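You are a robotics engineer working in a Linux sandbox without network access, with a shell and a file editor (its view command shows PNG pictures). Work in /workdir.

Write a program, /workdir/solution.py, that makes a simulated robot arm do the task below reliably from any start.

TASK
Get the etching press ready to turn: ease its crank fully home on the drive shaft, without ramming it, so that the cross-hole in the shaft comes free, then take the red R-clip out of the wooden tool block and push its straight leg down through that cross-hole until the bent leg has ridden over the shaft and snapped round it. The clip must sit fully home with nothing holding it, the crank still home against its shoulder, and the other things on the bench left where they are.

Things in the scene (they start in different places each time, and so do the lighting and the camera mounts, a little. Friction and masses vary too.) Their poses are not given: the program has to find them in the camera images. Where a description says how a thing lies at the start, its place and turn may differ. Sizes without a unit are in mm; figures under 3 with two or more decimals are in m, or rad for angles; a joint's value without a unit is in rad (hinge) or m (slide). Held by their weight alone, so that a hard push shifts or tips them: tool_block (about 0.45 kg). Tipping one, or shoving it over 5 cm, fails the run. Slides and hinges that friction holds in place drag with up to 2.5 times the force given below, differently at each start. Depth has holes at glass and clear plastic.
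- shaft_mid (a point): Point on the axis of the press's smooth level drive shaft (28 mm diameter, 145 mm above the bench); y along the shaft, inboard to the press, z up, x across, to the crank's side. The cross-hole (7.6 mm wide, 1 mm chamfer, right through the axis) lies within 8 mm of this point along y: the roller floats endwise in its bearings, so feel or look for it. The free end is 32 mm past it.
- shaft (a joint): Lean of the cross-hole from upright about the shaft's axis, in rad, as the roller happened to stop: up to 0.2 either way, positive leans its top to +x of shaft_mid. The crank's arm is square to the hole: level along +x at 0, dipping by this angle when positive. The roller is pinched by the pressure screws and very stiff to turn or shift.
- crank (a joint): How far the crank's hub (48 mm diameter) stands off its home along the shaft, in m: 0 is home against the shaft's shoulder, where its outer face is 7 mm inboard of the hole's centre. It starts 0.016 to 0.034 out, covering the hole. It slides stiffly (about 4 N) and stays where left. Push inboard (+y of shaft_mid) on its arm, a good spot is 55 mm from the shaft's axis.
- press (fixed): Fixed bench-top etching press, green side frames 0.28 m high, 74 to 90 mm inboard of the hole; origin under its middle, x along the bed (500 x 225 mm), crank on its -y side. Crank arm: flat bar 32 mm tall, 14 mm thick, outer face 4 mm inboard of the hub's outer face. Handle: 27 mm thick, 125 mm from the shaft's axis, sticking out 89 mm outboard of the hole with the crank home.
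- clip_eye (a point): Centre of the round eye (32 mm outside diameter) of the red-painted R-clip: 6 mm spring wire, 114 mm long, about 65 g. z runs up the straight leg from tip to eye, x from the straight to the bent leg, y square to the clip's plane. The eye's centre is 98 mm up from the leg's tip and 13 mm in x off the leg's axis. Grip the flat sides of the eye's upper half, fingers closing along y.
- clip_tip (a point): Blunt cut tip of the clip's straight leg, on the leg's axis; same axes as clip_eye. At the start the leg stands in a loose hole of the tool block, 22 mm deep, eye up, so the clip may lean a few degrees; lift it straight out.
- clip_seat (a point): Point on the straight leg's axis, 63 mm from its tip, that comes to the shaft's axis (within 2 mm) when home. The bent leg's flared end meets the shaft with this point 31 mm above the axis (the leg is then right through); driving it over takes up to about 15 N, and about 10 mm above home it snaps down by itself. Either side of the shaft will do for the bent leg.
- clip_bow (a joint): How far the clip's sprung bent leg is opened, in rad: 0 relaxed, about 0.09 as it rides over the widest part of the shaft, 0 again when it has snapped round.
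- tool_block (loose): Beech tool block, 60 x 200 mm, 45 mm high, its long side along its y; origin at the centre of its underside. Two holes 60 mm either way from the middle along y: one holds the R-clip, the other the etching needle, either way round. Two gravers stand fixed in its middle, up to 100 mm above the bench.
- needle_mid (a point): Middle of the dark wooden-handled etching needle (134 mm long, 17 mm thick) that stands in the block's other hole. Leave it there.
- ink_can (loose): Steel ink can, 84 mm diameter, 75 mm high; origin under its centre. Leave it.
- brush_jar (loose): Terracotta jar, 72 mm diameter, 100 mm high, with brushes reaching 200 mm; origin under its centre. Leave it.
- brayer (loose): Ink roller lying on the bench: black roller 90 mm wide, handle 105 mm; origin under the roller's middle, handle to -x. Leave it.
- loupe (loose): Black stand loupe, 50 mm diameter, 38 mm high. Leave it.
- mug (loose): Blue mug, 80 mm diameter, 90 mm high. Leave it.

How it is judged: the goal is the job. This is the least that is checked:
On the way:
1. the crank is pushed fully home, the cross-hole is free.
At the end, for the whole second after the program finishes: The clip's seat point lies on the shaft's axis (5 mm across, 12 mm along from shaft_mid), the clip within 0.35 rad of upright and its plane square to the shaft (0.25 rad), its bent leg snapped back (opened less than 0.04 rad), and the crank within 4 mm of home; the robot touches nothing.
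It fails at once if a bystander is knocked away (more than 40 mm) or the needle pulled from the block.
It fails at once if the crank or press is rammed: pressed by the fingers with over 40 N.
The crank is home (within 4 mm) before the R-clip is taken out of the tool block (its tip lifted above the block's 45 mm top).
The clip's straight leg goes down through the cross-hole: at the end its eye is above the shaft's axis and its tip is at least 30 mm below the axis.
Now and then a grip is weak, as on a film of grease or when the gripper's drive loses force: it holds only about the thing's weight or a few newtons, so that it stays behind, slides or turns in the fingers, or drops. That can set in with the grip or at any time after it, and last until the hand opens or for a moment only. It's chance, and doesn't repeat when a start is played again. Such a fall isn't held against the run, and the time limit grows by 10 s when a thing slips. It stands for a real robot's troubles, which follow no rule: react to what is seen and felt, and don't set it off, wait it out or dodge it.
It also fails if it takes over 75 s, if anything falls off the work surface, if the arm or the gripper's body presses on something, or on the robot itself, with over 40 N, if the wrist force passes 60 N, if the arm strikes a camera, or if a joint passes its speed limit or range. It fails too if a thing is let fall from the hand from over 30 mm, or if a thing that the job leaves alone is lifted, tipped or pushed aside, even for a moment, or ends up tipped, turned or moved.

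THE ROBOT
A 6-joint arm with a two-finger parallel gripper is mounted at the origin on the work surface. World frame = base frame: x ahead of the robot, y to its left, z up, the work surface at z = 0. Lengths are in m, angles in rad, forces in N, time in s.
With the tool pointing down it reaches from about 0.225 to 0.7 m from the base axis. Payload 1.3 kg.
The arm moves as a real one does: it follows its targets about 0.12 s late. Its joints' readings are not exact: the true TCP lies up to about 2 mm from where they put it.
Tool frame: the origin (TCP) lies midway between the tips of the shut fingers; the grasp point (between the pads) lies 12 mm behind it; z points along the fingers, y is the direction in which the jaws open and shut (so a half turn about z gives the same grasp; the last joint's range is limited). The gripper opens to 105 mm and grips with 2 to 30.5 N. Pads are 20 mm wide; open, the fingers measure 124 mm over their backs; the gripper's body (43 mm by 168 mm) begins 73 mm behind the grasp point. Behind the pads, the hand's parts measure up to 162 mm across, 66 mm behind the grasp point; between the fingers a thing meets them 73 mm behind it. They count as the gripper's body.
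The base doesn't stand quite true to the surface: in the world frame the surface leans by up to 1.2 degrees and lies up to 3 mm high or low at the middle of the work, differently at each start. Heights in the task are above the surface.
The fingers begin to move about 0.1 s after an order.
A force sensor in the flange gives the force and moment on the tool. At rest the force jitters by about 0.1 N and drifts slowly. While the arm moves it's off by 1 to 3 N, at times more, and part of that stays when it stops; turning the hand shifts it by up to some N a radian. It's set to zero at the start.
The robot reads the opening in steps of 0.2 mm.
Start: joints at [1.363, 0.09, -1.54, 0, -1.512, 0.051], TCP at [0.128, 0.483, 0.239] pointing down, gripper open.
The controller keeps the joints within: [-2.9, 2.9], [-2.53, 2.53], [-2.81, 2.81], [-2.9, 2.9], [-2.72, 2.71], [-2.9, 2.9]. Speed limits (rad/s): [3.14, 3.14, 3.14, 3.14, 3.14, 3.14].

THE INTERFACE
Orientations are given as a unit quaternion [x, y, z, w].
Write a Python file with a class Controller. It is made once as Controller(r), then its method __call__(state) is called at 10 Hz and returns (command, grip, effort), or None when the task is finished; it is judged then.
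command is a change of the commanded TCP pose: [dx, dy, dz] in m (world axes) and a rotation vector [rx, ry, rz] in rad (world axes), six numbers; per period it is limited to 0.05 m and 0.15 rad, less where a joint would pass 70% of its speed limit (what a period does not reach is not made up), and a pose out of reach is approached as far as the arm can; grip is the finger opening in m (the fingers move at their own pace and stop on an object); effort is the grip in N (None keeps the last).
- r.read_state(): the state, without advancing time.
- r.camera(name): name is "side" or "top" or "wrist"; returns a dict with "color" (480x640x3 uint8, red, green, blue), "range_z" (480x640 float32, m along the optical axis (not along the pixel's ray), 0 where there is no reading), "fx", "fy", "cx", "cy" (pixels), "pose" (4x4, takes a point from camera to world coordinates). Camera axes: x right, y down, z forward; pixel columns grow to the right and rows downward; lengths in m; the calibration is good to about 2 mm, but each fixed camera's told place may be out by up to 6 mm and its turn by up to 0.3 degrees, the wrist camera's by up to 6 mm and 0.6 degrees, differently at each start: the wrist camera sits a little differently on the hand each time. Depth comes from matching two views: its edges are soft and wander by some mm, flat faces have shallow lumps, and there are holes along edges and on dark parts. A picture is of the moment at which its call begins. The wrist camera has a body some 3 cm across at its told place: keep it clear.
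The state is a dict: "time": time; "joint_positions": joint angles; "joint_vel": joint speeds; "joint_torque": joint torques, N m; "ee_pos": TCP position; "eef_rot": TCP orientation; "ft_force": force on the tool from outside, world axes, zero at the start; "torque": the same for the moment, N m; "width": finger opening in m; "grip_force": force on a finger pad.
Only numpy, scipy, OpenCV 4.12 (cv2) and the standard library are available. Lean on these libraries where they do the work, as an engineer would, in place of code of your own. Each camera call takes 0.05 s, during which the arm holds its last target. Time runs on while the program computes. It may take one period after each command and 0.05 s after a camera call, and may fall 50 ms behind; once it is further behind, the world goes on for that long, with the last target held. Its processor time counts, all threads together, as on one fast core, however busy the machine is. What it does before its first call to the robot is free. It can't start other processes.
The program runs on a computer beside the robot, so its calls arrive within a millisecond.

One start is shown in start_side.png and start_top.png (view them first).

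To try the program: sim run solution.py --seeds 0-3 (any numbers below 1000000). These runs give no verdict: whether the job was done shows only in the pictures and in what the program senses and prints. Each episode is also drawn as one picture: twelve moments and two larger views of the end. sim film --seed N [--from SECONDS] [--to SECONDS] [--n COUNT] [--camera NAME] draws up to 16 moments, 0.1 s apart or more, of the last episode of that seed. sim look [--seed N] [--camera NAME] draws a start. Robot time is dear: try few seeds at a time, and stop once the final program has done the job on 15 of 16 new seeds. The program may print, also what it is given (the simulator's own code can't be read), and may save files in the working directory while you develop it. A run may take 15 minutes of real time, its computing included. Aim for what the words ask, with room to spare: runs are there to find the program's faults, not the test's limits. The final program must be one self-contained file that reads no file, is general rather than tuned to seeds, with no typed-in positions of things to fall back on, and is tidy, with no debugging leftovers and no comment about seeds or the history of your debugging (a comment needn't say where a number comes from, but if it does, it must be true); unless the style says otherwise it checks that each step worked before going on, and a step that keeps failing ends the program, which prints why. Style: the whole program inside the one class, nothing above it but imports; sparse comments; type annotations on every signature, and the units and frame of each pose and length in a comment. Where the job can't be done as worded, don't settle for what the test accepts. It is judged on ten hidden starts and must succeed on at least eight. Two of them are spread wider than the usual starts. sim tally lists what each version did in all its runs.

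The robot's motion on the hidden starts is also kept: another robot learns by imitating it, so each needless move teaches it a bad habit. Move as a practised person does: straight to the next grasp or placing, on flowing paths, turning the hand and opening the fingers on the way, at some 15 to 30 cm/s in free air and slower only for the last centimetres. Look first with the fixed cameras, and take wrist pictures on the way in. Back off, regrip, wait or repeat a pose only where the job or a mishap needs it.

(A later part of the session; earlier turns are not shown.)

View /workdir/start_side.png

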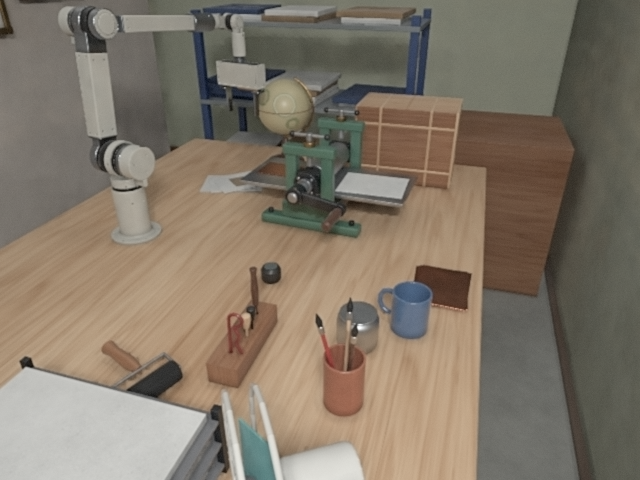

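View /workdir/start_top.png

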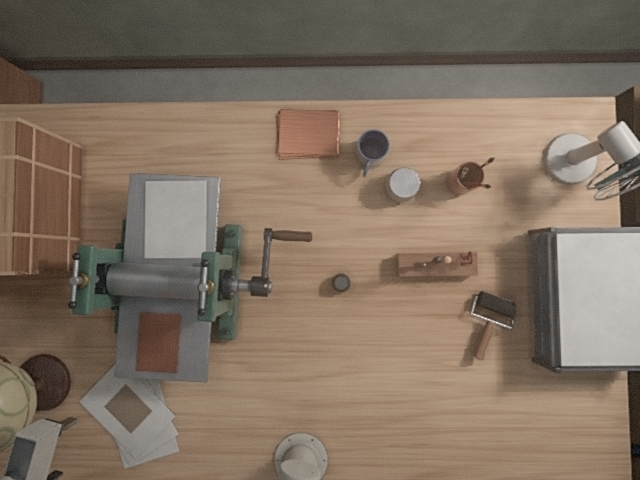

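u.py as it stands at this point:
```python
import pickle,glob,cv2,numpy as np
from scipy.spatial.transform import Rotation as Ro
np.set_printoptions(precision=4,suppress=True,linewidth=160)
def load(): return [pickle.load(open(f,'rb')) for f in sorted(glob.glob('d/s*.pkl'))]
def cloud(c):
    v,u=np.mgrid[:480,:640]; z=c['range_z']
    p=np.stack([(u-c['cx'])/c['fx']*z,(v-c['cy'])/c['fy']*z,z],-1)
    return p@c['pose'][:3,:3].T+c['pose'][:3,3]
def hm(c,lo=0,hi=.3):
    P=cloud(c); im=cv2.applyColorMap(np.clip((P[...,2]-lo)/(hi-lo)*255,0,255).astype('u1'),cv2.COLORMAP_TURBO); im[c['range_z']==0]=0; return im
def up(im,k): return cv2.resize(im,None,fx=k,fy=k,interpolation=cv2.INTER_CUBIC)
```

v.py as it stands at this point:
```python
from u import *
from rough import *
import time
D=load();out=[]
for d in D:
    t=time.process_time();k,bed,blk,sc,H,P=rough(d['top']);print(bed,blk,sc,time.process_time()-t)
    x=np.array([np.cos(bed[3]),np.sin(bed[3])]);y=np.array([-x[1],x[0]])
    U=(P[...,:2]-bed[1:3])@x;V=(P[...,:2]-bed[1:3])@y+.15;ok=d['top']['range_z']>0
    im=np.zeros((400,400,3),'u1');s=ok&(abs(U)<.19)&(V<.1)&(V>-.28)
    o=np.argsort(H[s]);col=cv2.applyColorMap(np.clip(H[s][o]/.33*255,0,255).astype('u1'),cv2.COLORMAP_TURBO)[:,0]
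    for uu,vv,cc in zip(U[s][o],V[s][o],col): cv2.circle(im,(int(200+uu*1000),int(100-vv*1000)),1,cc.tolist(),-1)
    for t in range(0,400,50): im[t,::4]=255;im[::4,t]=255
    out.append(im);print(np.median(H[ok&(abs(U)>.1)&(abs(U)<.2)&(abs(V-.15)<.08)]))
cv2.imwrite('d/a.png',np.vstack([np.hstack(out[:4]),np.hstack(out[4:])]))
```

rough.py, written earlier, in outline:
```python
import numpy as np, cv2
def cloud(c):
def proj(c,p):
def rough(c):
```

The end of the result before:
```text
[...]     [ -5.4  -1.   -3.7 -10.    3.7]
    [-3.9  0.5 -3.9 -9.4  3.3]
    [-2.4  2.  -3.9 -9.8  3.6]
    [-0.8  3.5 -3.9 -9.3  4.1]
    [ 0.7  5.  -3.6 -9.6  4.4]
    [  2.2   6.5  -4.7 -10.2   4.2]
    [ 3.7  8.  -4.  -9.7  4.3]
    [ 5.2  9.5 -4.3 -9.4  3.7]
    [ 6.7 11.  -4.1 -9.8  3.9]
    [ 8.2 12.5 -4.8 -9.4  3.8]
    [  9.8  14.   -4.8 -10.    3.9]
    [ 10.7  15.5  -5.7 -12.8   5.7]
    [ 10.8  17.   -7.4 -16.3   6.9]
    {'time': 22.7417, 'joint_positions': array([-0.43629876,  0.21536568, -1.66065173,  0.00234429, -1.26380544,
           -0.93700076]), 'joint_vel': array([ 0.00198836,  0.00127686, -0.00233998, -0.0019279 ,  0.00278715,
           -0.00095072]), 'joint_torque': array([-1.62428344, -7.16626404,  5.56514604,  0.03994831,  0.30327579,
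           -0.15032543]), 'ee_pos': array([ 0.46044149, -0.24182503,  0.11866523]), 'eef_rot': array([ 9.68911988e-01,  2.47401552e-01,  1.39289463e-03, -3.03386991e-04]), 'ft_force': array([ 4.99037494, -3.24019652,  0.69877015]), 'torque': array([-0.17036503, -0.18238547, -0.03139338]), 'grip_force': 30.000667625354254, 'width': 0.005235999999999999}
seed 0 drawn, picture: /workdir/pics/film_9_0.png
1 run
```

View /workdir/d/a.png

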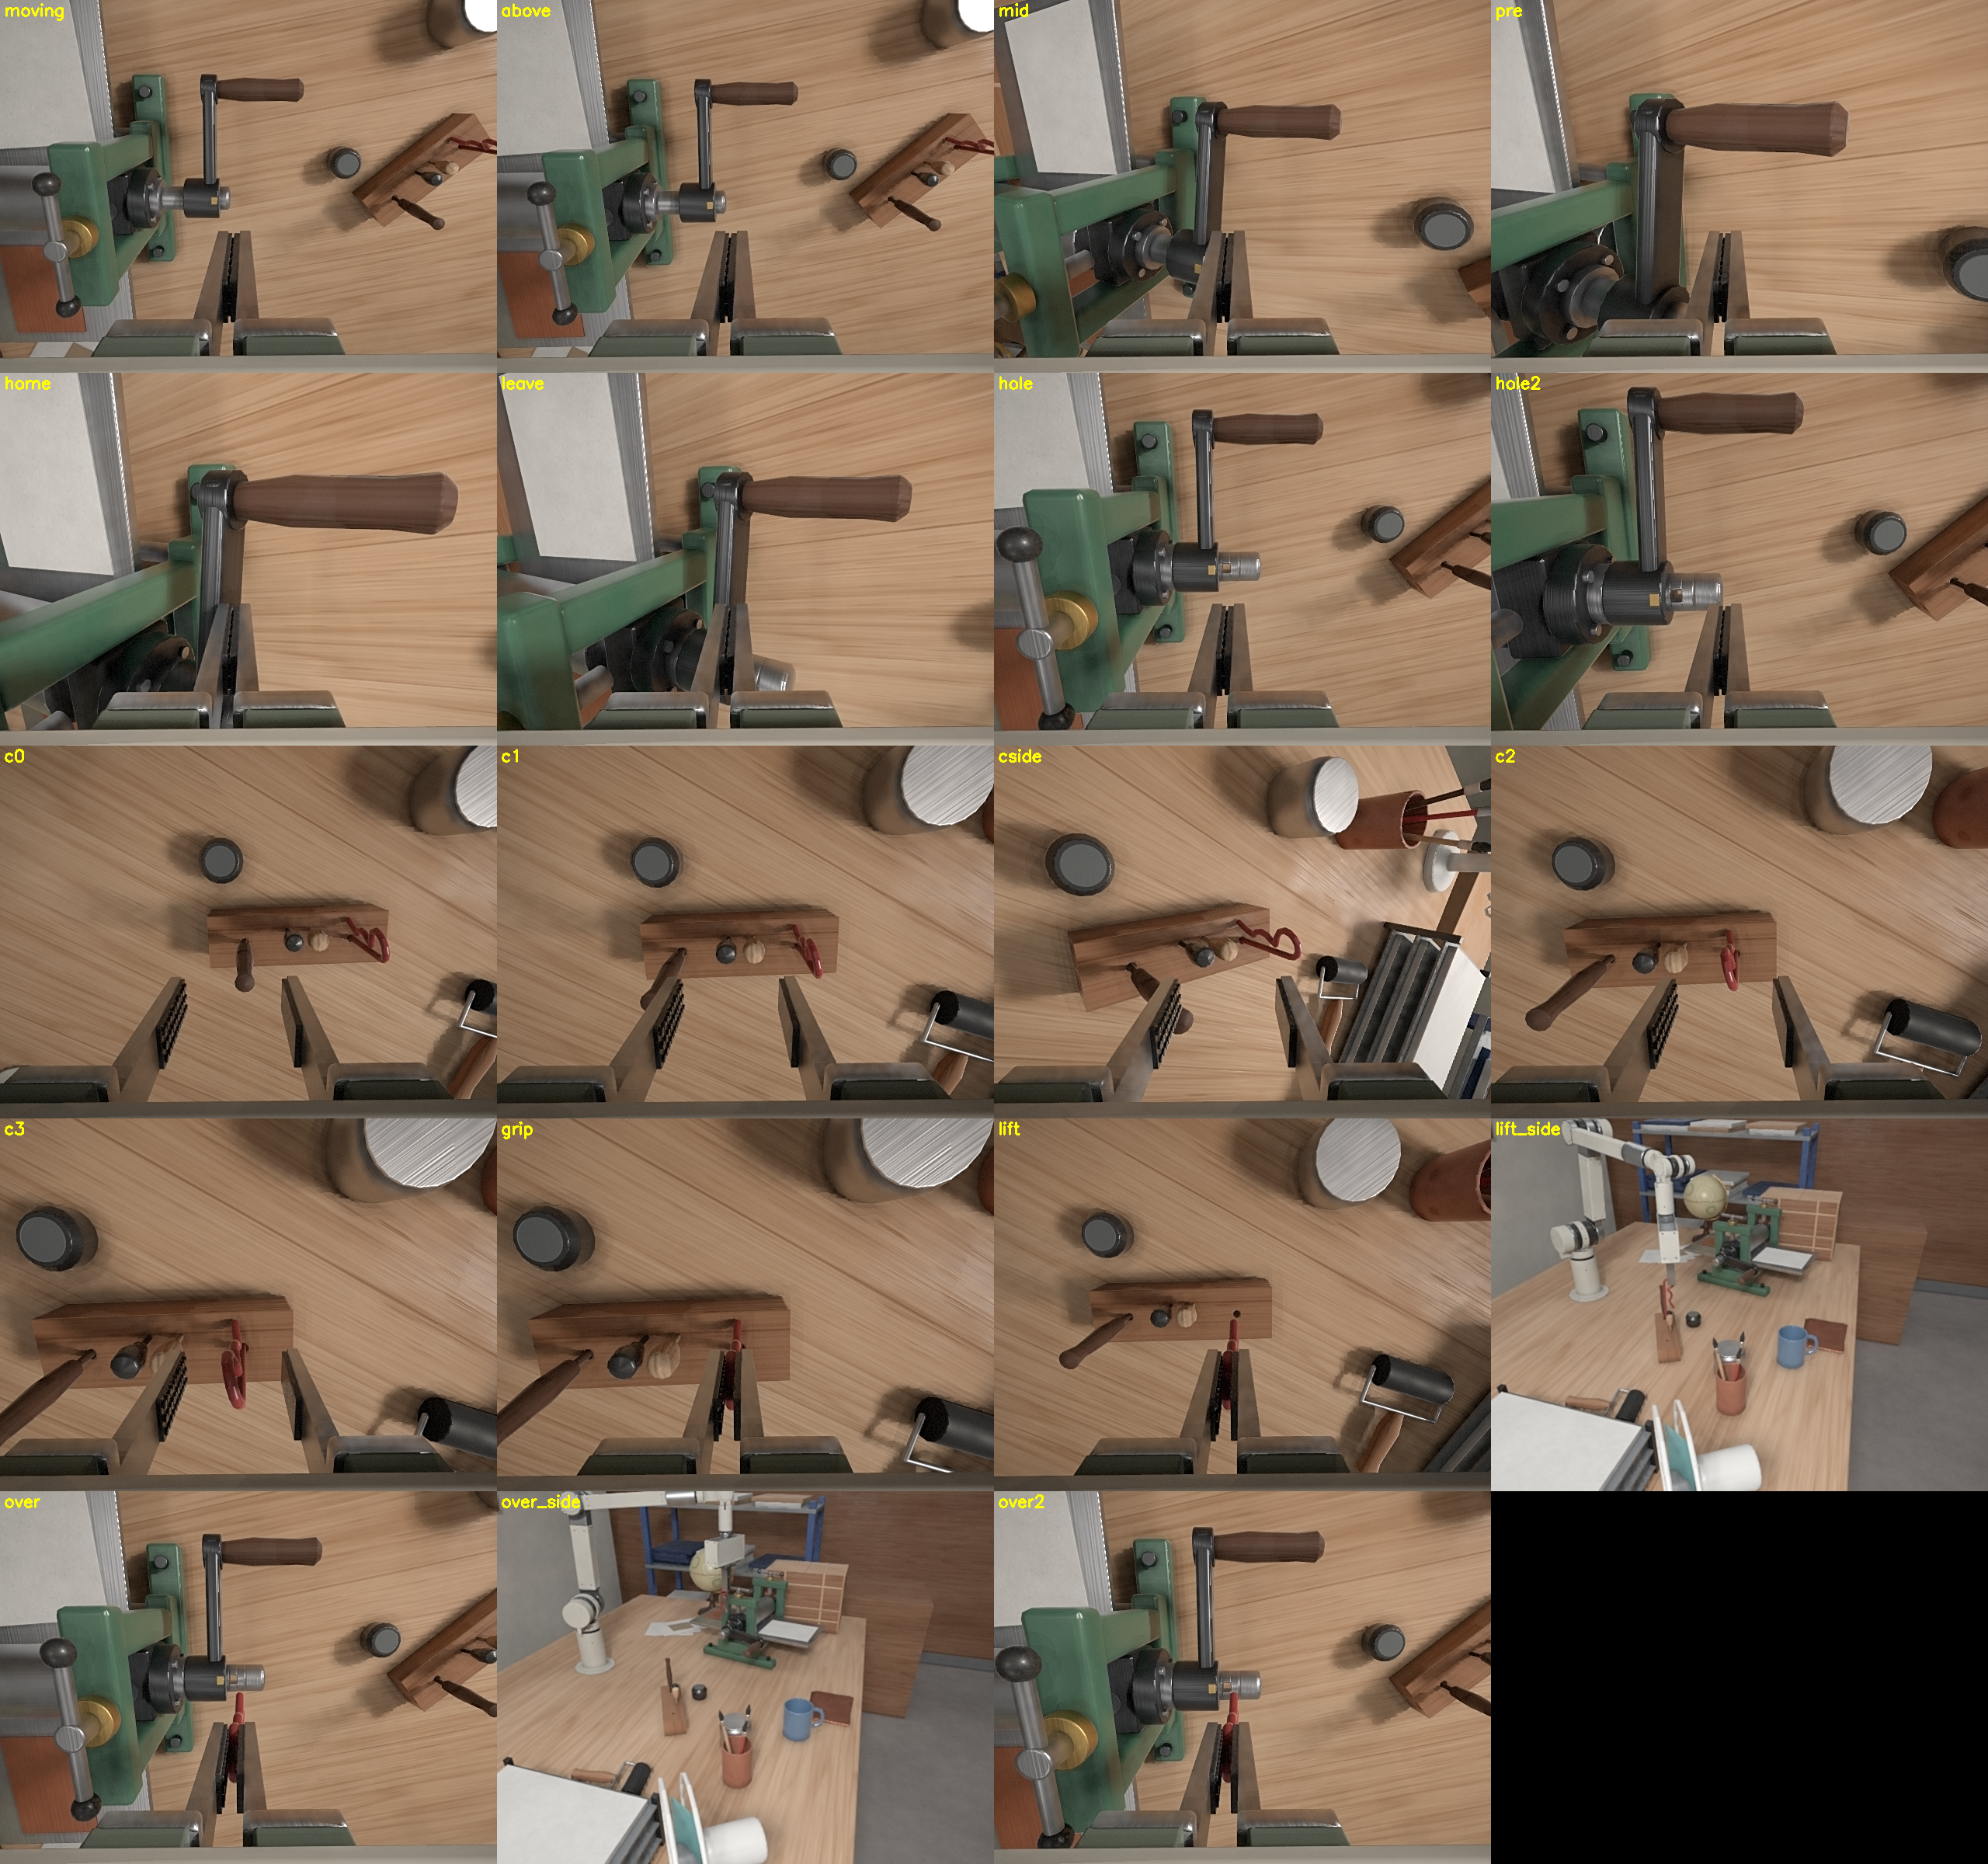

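```bash
cd /workdir; cat > v.py <<'E'
from u import *
log,pics,info=pickle.load(open('d/e51396.pkl','rb'))
C={n:c for n,c,s in pics}
def pair(n,u,v,lo,hi,w=120,h=120,k=4):
    c=C[n];return np.hstack([up(c['color'][v:v+h,u:u+w,::-1],k),cv2.resize(hm(c,lo,hi)[v:v+h,u:u+w],None,fx=k,fy=k,interpolation=0)])
cv2.imwrite('d/a.png',np.vstack([np.hstack([pair('hole',240,190,.12,.18),pair('hole2',200,220,.12,.18)]),
np.hstack([pair('c0',410,190,.03,.15),pair('cside',300,190,.03,.15)]),
np.hstack([pair('c3',240,250,.03,.15),pair('lift',240,230,.11,.25)]),
np.hstack([pair('over',240,210,.14,.33),pair('over2',240,210,.14,.3)])]))
E
python3 v.py
```

View /workdir/d/a.png

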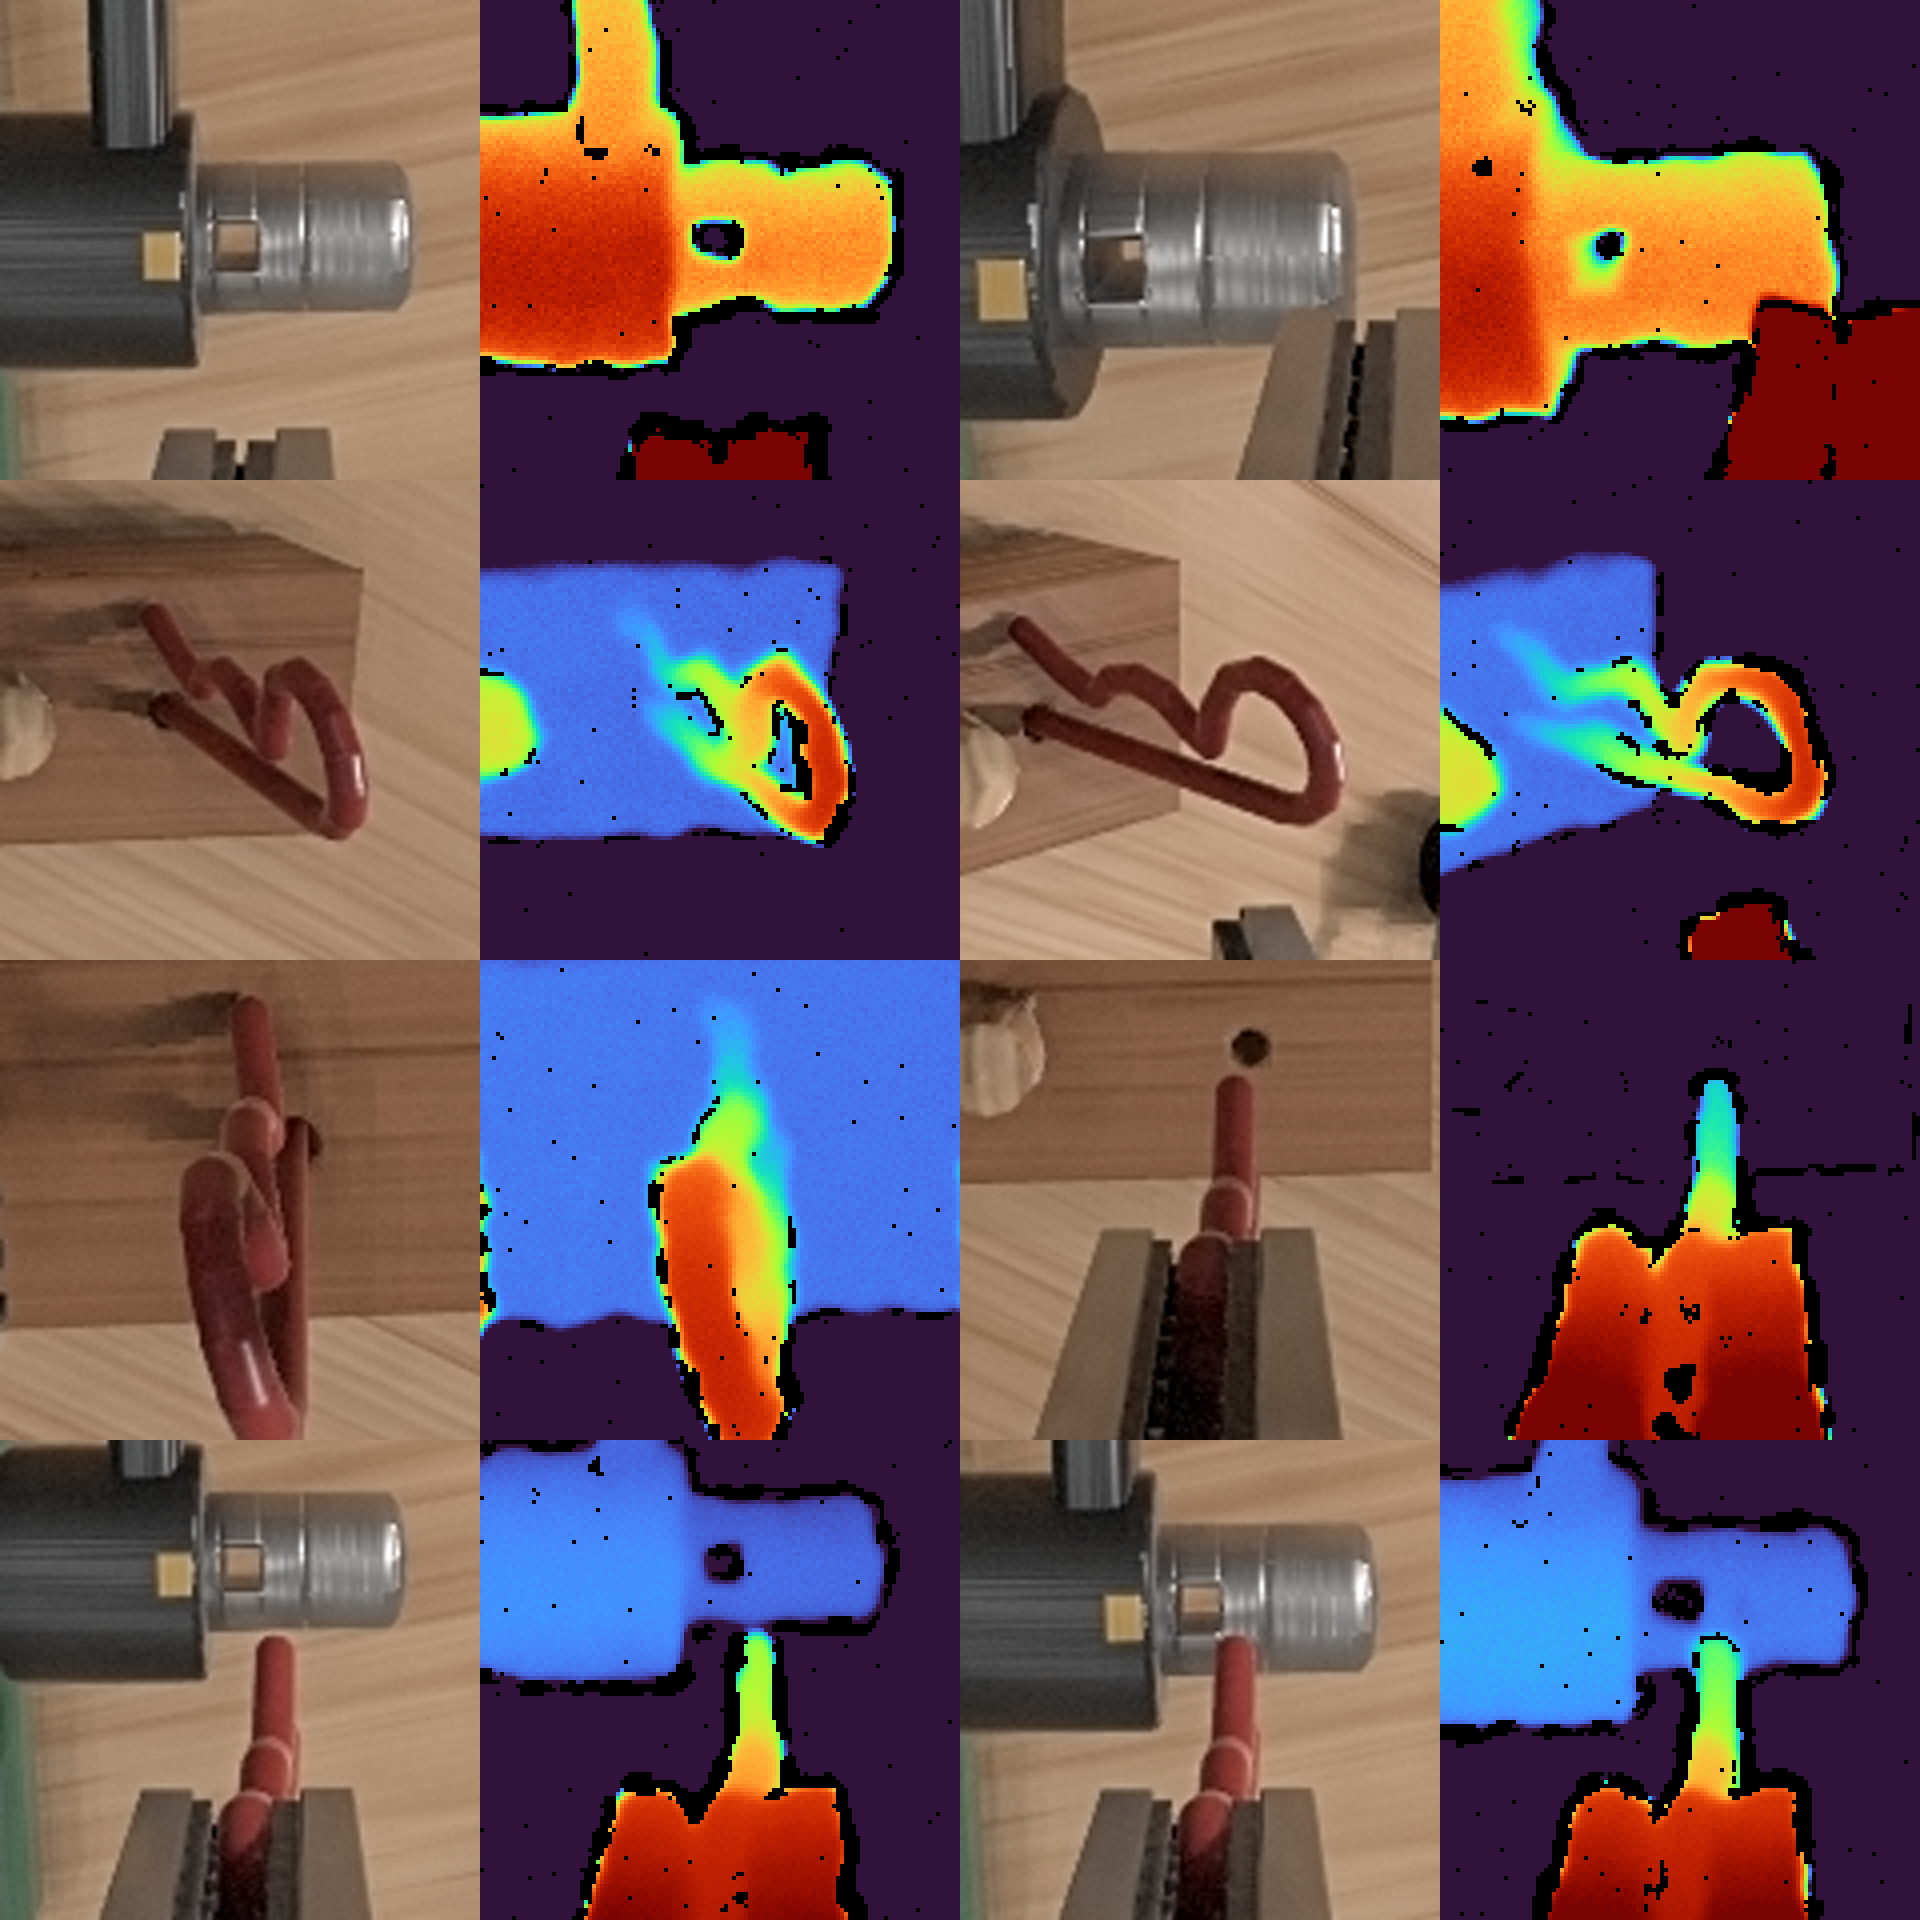

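```bash
cd /workdir; cat >> u.py <<'E'
def Tof(st):
    T=np.eye(4);T[:3,:3]=Ro.from_quat(st['eef_rot']).as_matrix();T[:3,3]=st['ee_pos'];return T
def loc(T,P): return (P-T[:3,3])@T[:3,:3]
def scat(a,b,c,ra,rb,k,grid=.01):
    W,H=int((ra[1]-ra[0])*k),int((rb[1]-rb[0])*k);im=np.full((H,W,3),255,'u1')
    for t in np.arange(np.ceil(ra[0]/grid),ra[1]/grid): x=int((t*grid-ra[0])*k);im[:,min(x,W-1)]=210 if t else 120;cv2.putText(im,'%d'%round(t*grid*1000),(x,10),0,.35,(0,0,0))
    for t in np.arange(np.ceil(rb[0]/grid),rb[1]/grid): y=int((rb[1]-t*grid)*k);im[min(y,H-1)]=210 if t else 120;cv2.putText(im,'%d'%round(t*grid*1000),(0,y),0,.35,(0,0,0))
    u=((a-ra[0])*k).astype(int);v=((rb[1]-b)*k).astype(int);m=(u>=0)&(u<W)&(v>=0)&(v<H);im[v[m],u[m]]=c[m] if np.ndim(c)>1 else c
    return im
E
cat > v.py <<'E'
from u import *
D=load();r1=[];r2=[]
for d in D[:5]:
    c=d['wrist'];P=loc(Tof(d['st']),cloud(c));m=(c['range_z']>0)&(abs(P[...,0])<.03)&(P[...,2]<.02);Q=P[m];col=c['color'][m][:,::-1]
    r1.append(scat(Q[:,0],Q[:,2],col,(-.03,.03),(-.09,.015),6000));r2.append(scat(abs(Q[:,1]),Q[:,2],np.where(Q[:,1:2]>0,[255,0,0],[0,0,255]),(.03,.09),(-.09,.015),6000))
cv2.imwrite('d/a.png',np.vstack([np.hstack(r1),np.hstack(r2)]))
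log,pics,info=pickle.load(open('d/e51396.pkl','rb'));k,bed,blk,sc=info
C={n:c for n,c,s in pics}
T=np.eye(4);T[:3,:3]=Ro.from_euler('z',bed[3]).as_matrix();T[:3,3]=T[:3,:3]@[-.008,-.235,0]+[*bed[1:3],.145]
r=[]
for n in['above','over']:
    c=C[n];P=loc(T,cloud(c));m=(c['range_z']>0)&(P[...,2]>-.06)&(loc(Tof(dict(pics[[p[0] for p in pics].index(n)][2])),cloud(c))[...,2]>.005);Q=P[m];o=np.argsort(Q[:,2]);Q=Q[o]
    col=cv2.applyColorMap(np.clip((Q[:,2]+.05)/.2*255,0,255).astype('u1'),cv2.COLORMAP_TURBO)[:,0]
    r.append(np.hstack([scat(Q[:,0],Q[:,1],col,(-.07,.15),(-.11,.14),3000),scat(Q[:,2],Q[:,1],col,(-.05,.15),(-.11,.14),3000),scat(Q[:,0],Q[:,2],col,(-.07,.15),(-.1,.15),3000)]))
cv2.imwrite('d/b.png',np.vstack(r))
E
python3 v.py
```

View /workdir/d/a.png

View /workdir/d/b.png

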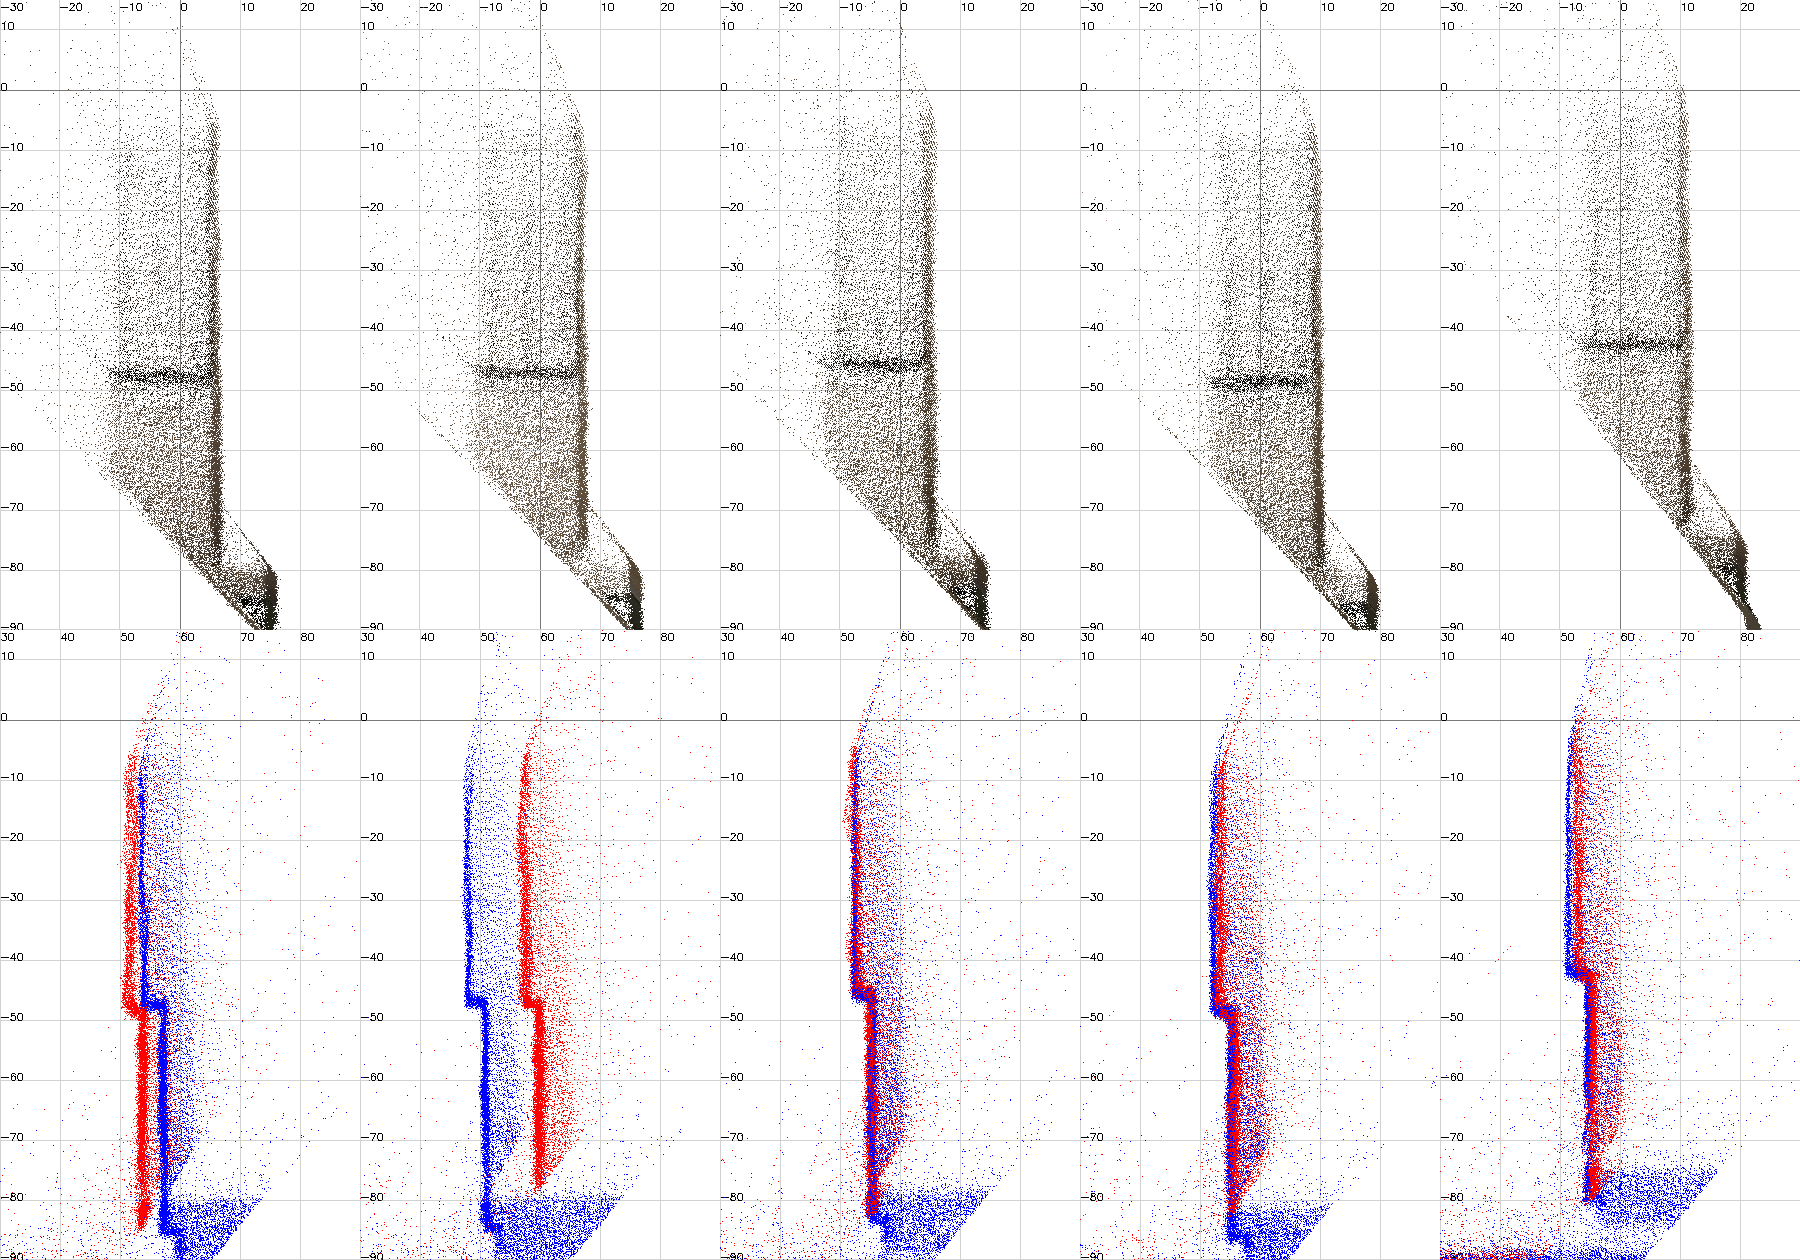

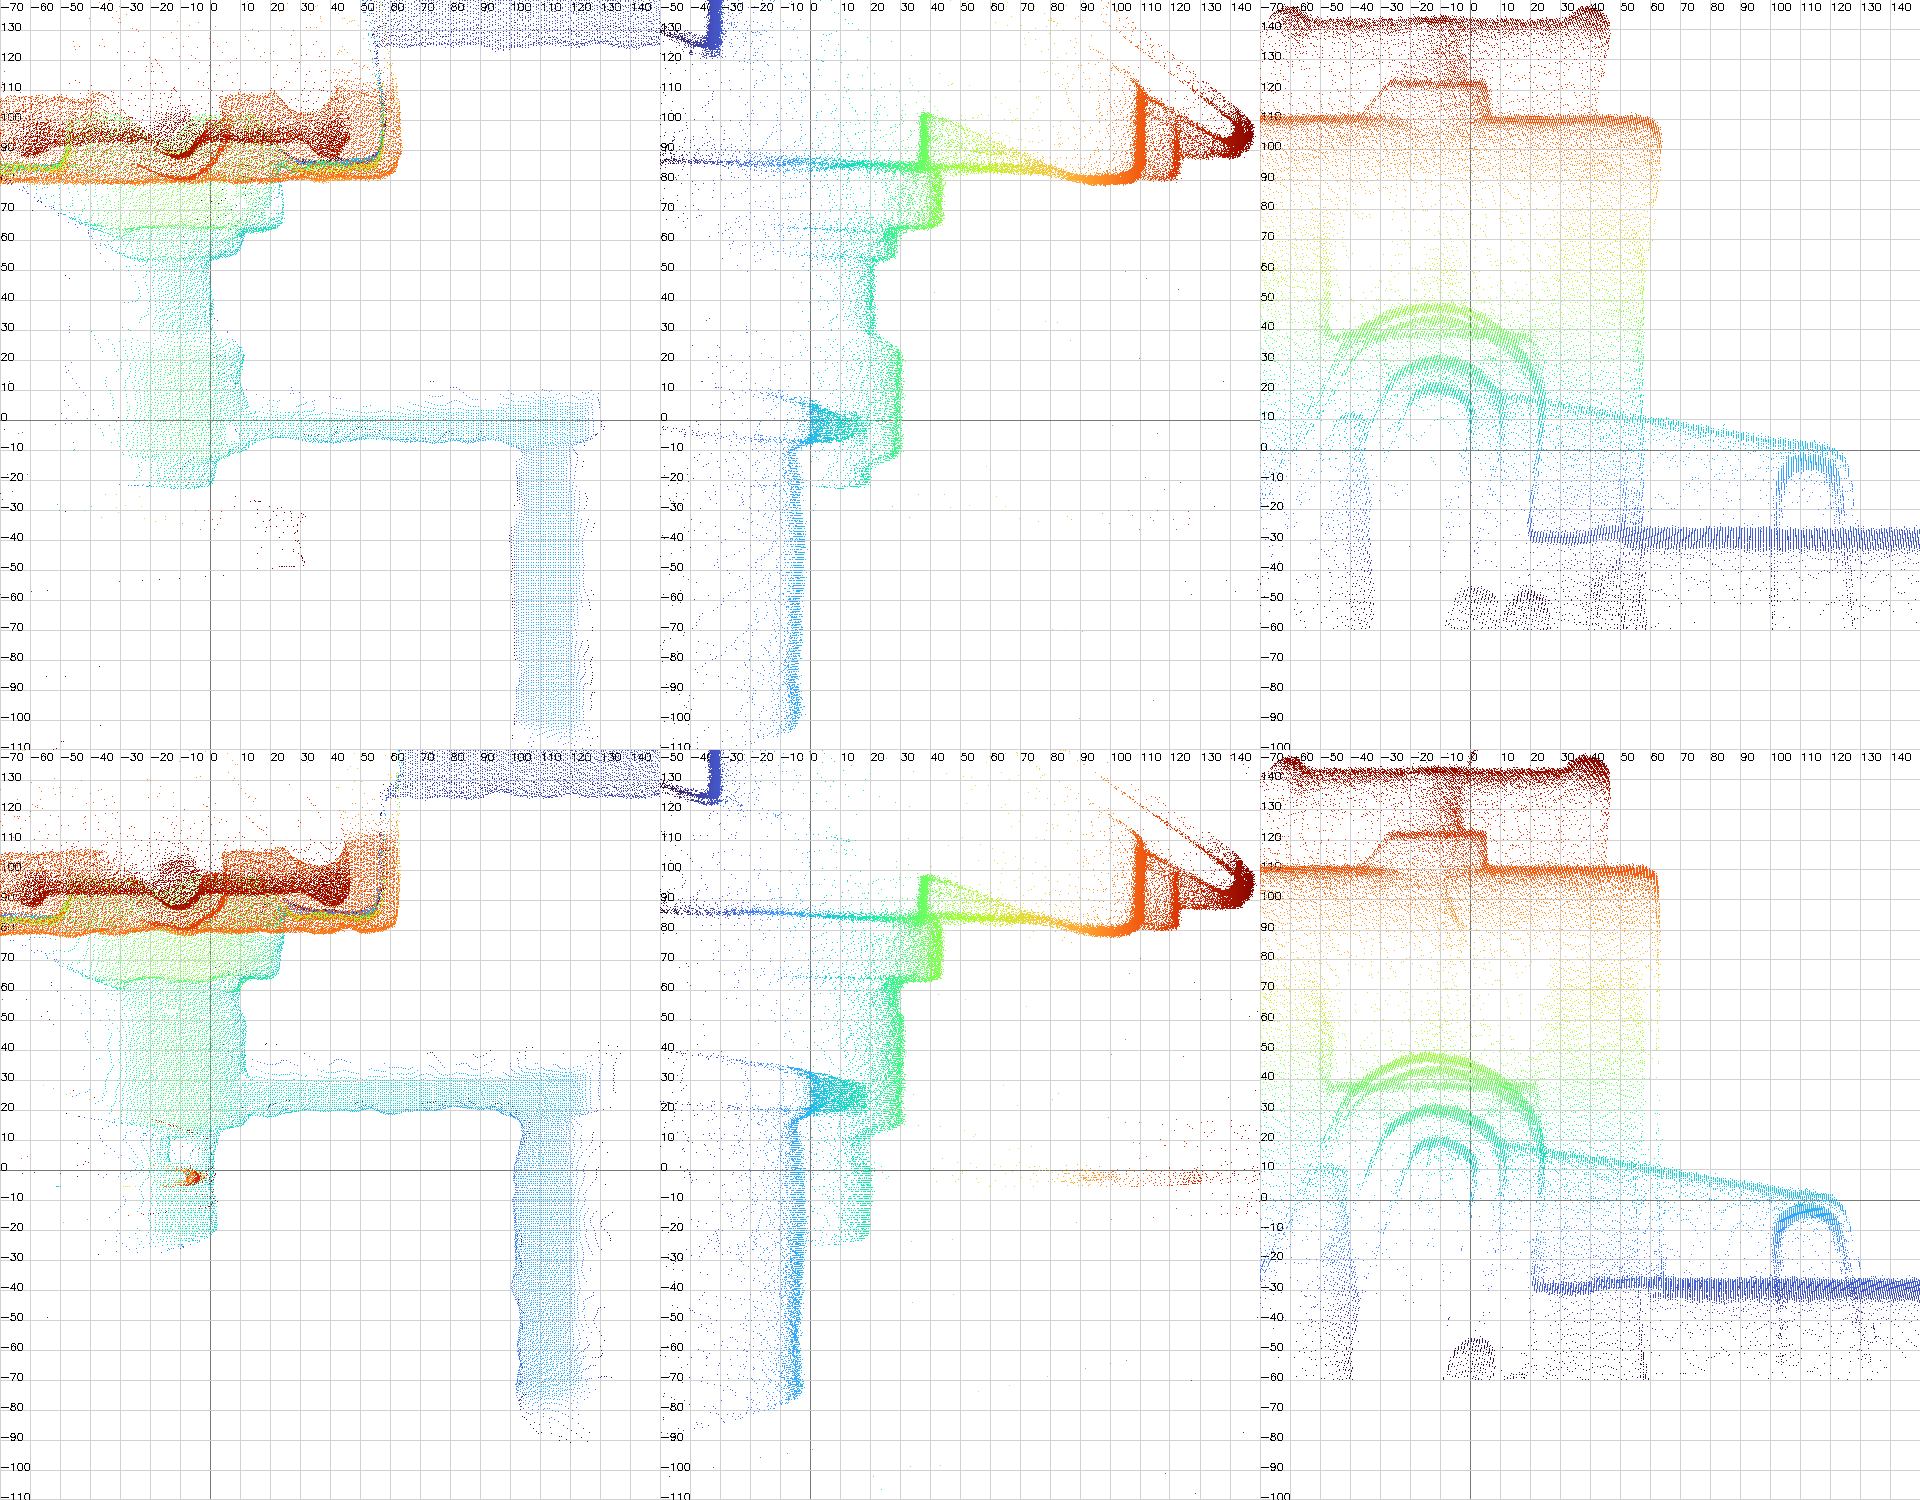

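```bash
cd /workdir; cat > v.py <<'E'
from u import *
from rough import proj
log,pics,info=pickle.load(open('d/e51396.pkl','rb'));k,bed,blk,sc=info
C={n:c for n,c,s in pics}
def pair(n,u,v,w=120,h=120,k=4):
    c=C[n]['color'][v:v+h,u:u+w].astype('f4');r,g,b=np.moveaxis(c,2,0)
    a=(r-2*g+b)/(r+g+b+30);a2=(r-g)/(r+g+20)
    f=lambda a:up(cv2.applyColorMap(np.clip(a*255,0,255).astype('u1'),cv2.COLORMAP_TURBO),k)
    return np.hstack([up(C[n]['color'][v:v+h,u:u+w,::-1],k),f(a*2.5),f(a2*2)])
cv2.imwrite('d/a.png',np.vstack([pair('c0',410,190),pair('c3',240,250),pair('lift',240,230),pair('over2',240,210)]))
# triangulate three landmarks
def ray(n,u,v):
    c=C[n];d=c['pose'][:3,:3]@[(u-c['cx'])/c['fx'],(v-c['cy'])/c['fy'],1];return c['pose'][:3,3],d/np.linalg.norm(d)
def tri(*rs):
    A=sum(np.eye(3)-np.outer(d,d) for o,d in rs);return np.linalg.solve(A,sum((np.eye(3)-np.outer(d,d))@o for o,d in rs))
fl=tri(ray('c0',410+152/4,190+133/4),ray('cside',300+60/4,190+150/4),ray('c3',240+248/4,250+50/4))
ho=tri(ray('c0',410+163/4,190+232/4),ray('cside',300+75/4,190+240/4),ray('c3',240+298/4,250+180/4))
wa=tri(ray('c0',410+273/4,190+268/4),ray('cside',300+250/4,190+263/4),ray('c3',240+263/4,250+310/4))
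x=fl-ho;x[2]=0;x/=np.linalg.norm(x);z=wa-ho;y=np.cross(z,x);y/=np.linalg.norm(y);z=np.cross(x,y);print(fl,ho,wa,x,y,z)
Z,X=np.mgrid[.105:-.01:-.000125,-.015:.045:.000125];o=[]
for n in['c0','cside']:
    uv=proj(C[n],ho+X[...,None]*x+Z[...,None]*z).astype('f4');im=cv2.remap(C[n]['color'],uv[...,0],uv[...,1],cv2.INTER_CUBIC)[...,::-1].copy();im[40::80,::3]=255;im[::3,40::80]=255;o.append(im)
cv2.imwrite('d/b.png',np.hstack(o));np.save('d/p0.npy',np.c_[x,y,z,ho])
E
python3 v.py
```

View /workdir/d/a.png

View /workdir/d/b.png

```text
[ 0.456  -0.2421  0.047 ] [ 0.439  -0.2594  0.0416] [ 0.4476 -0.2513  0.1043] [0.6996 0.7145 0.    ] [-0.7145  0.6996  0.0072] [ 0.0051 -0.005   1.    ]
```

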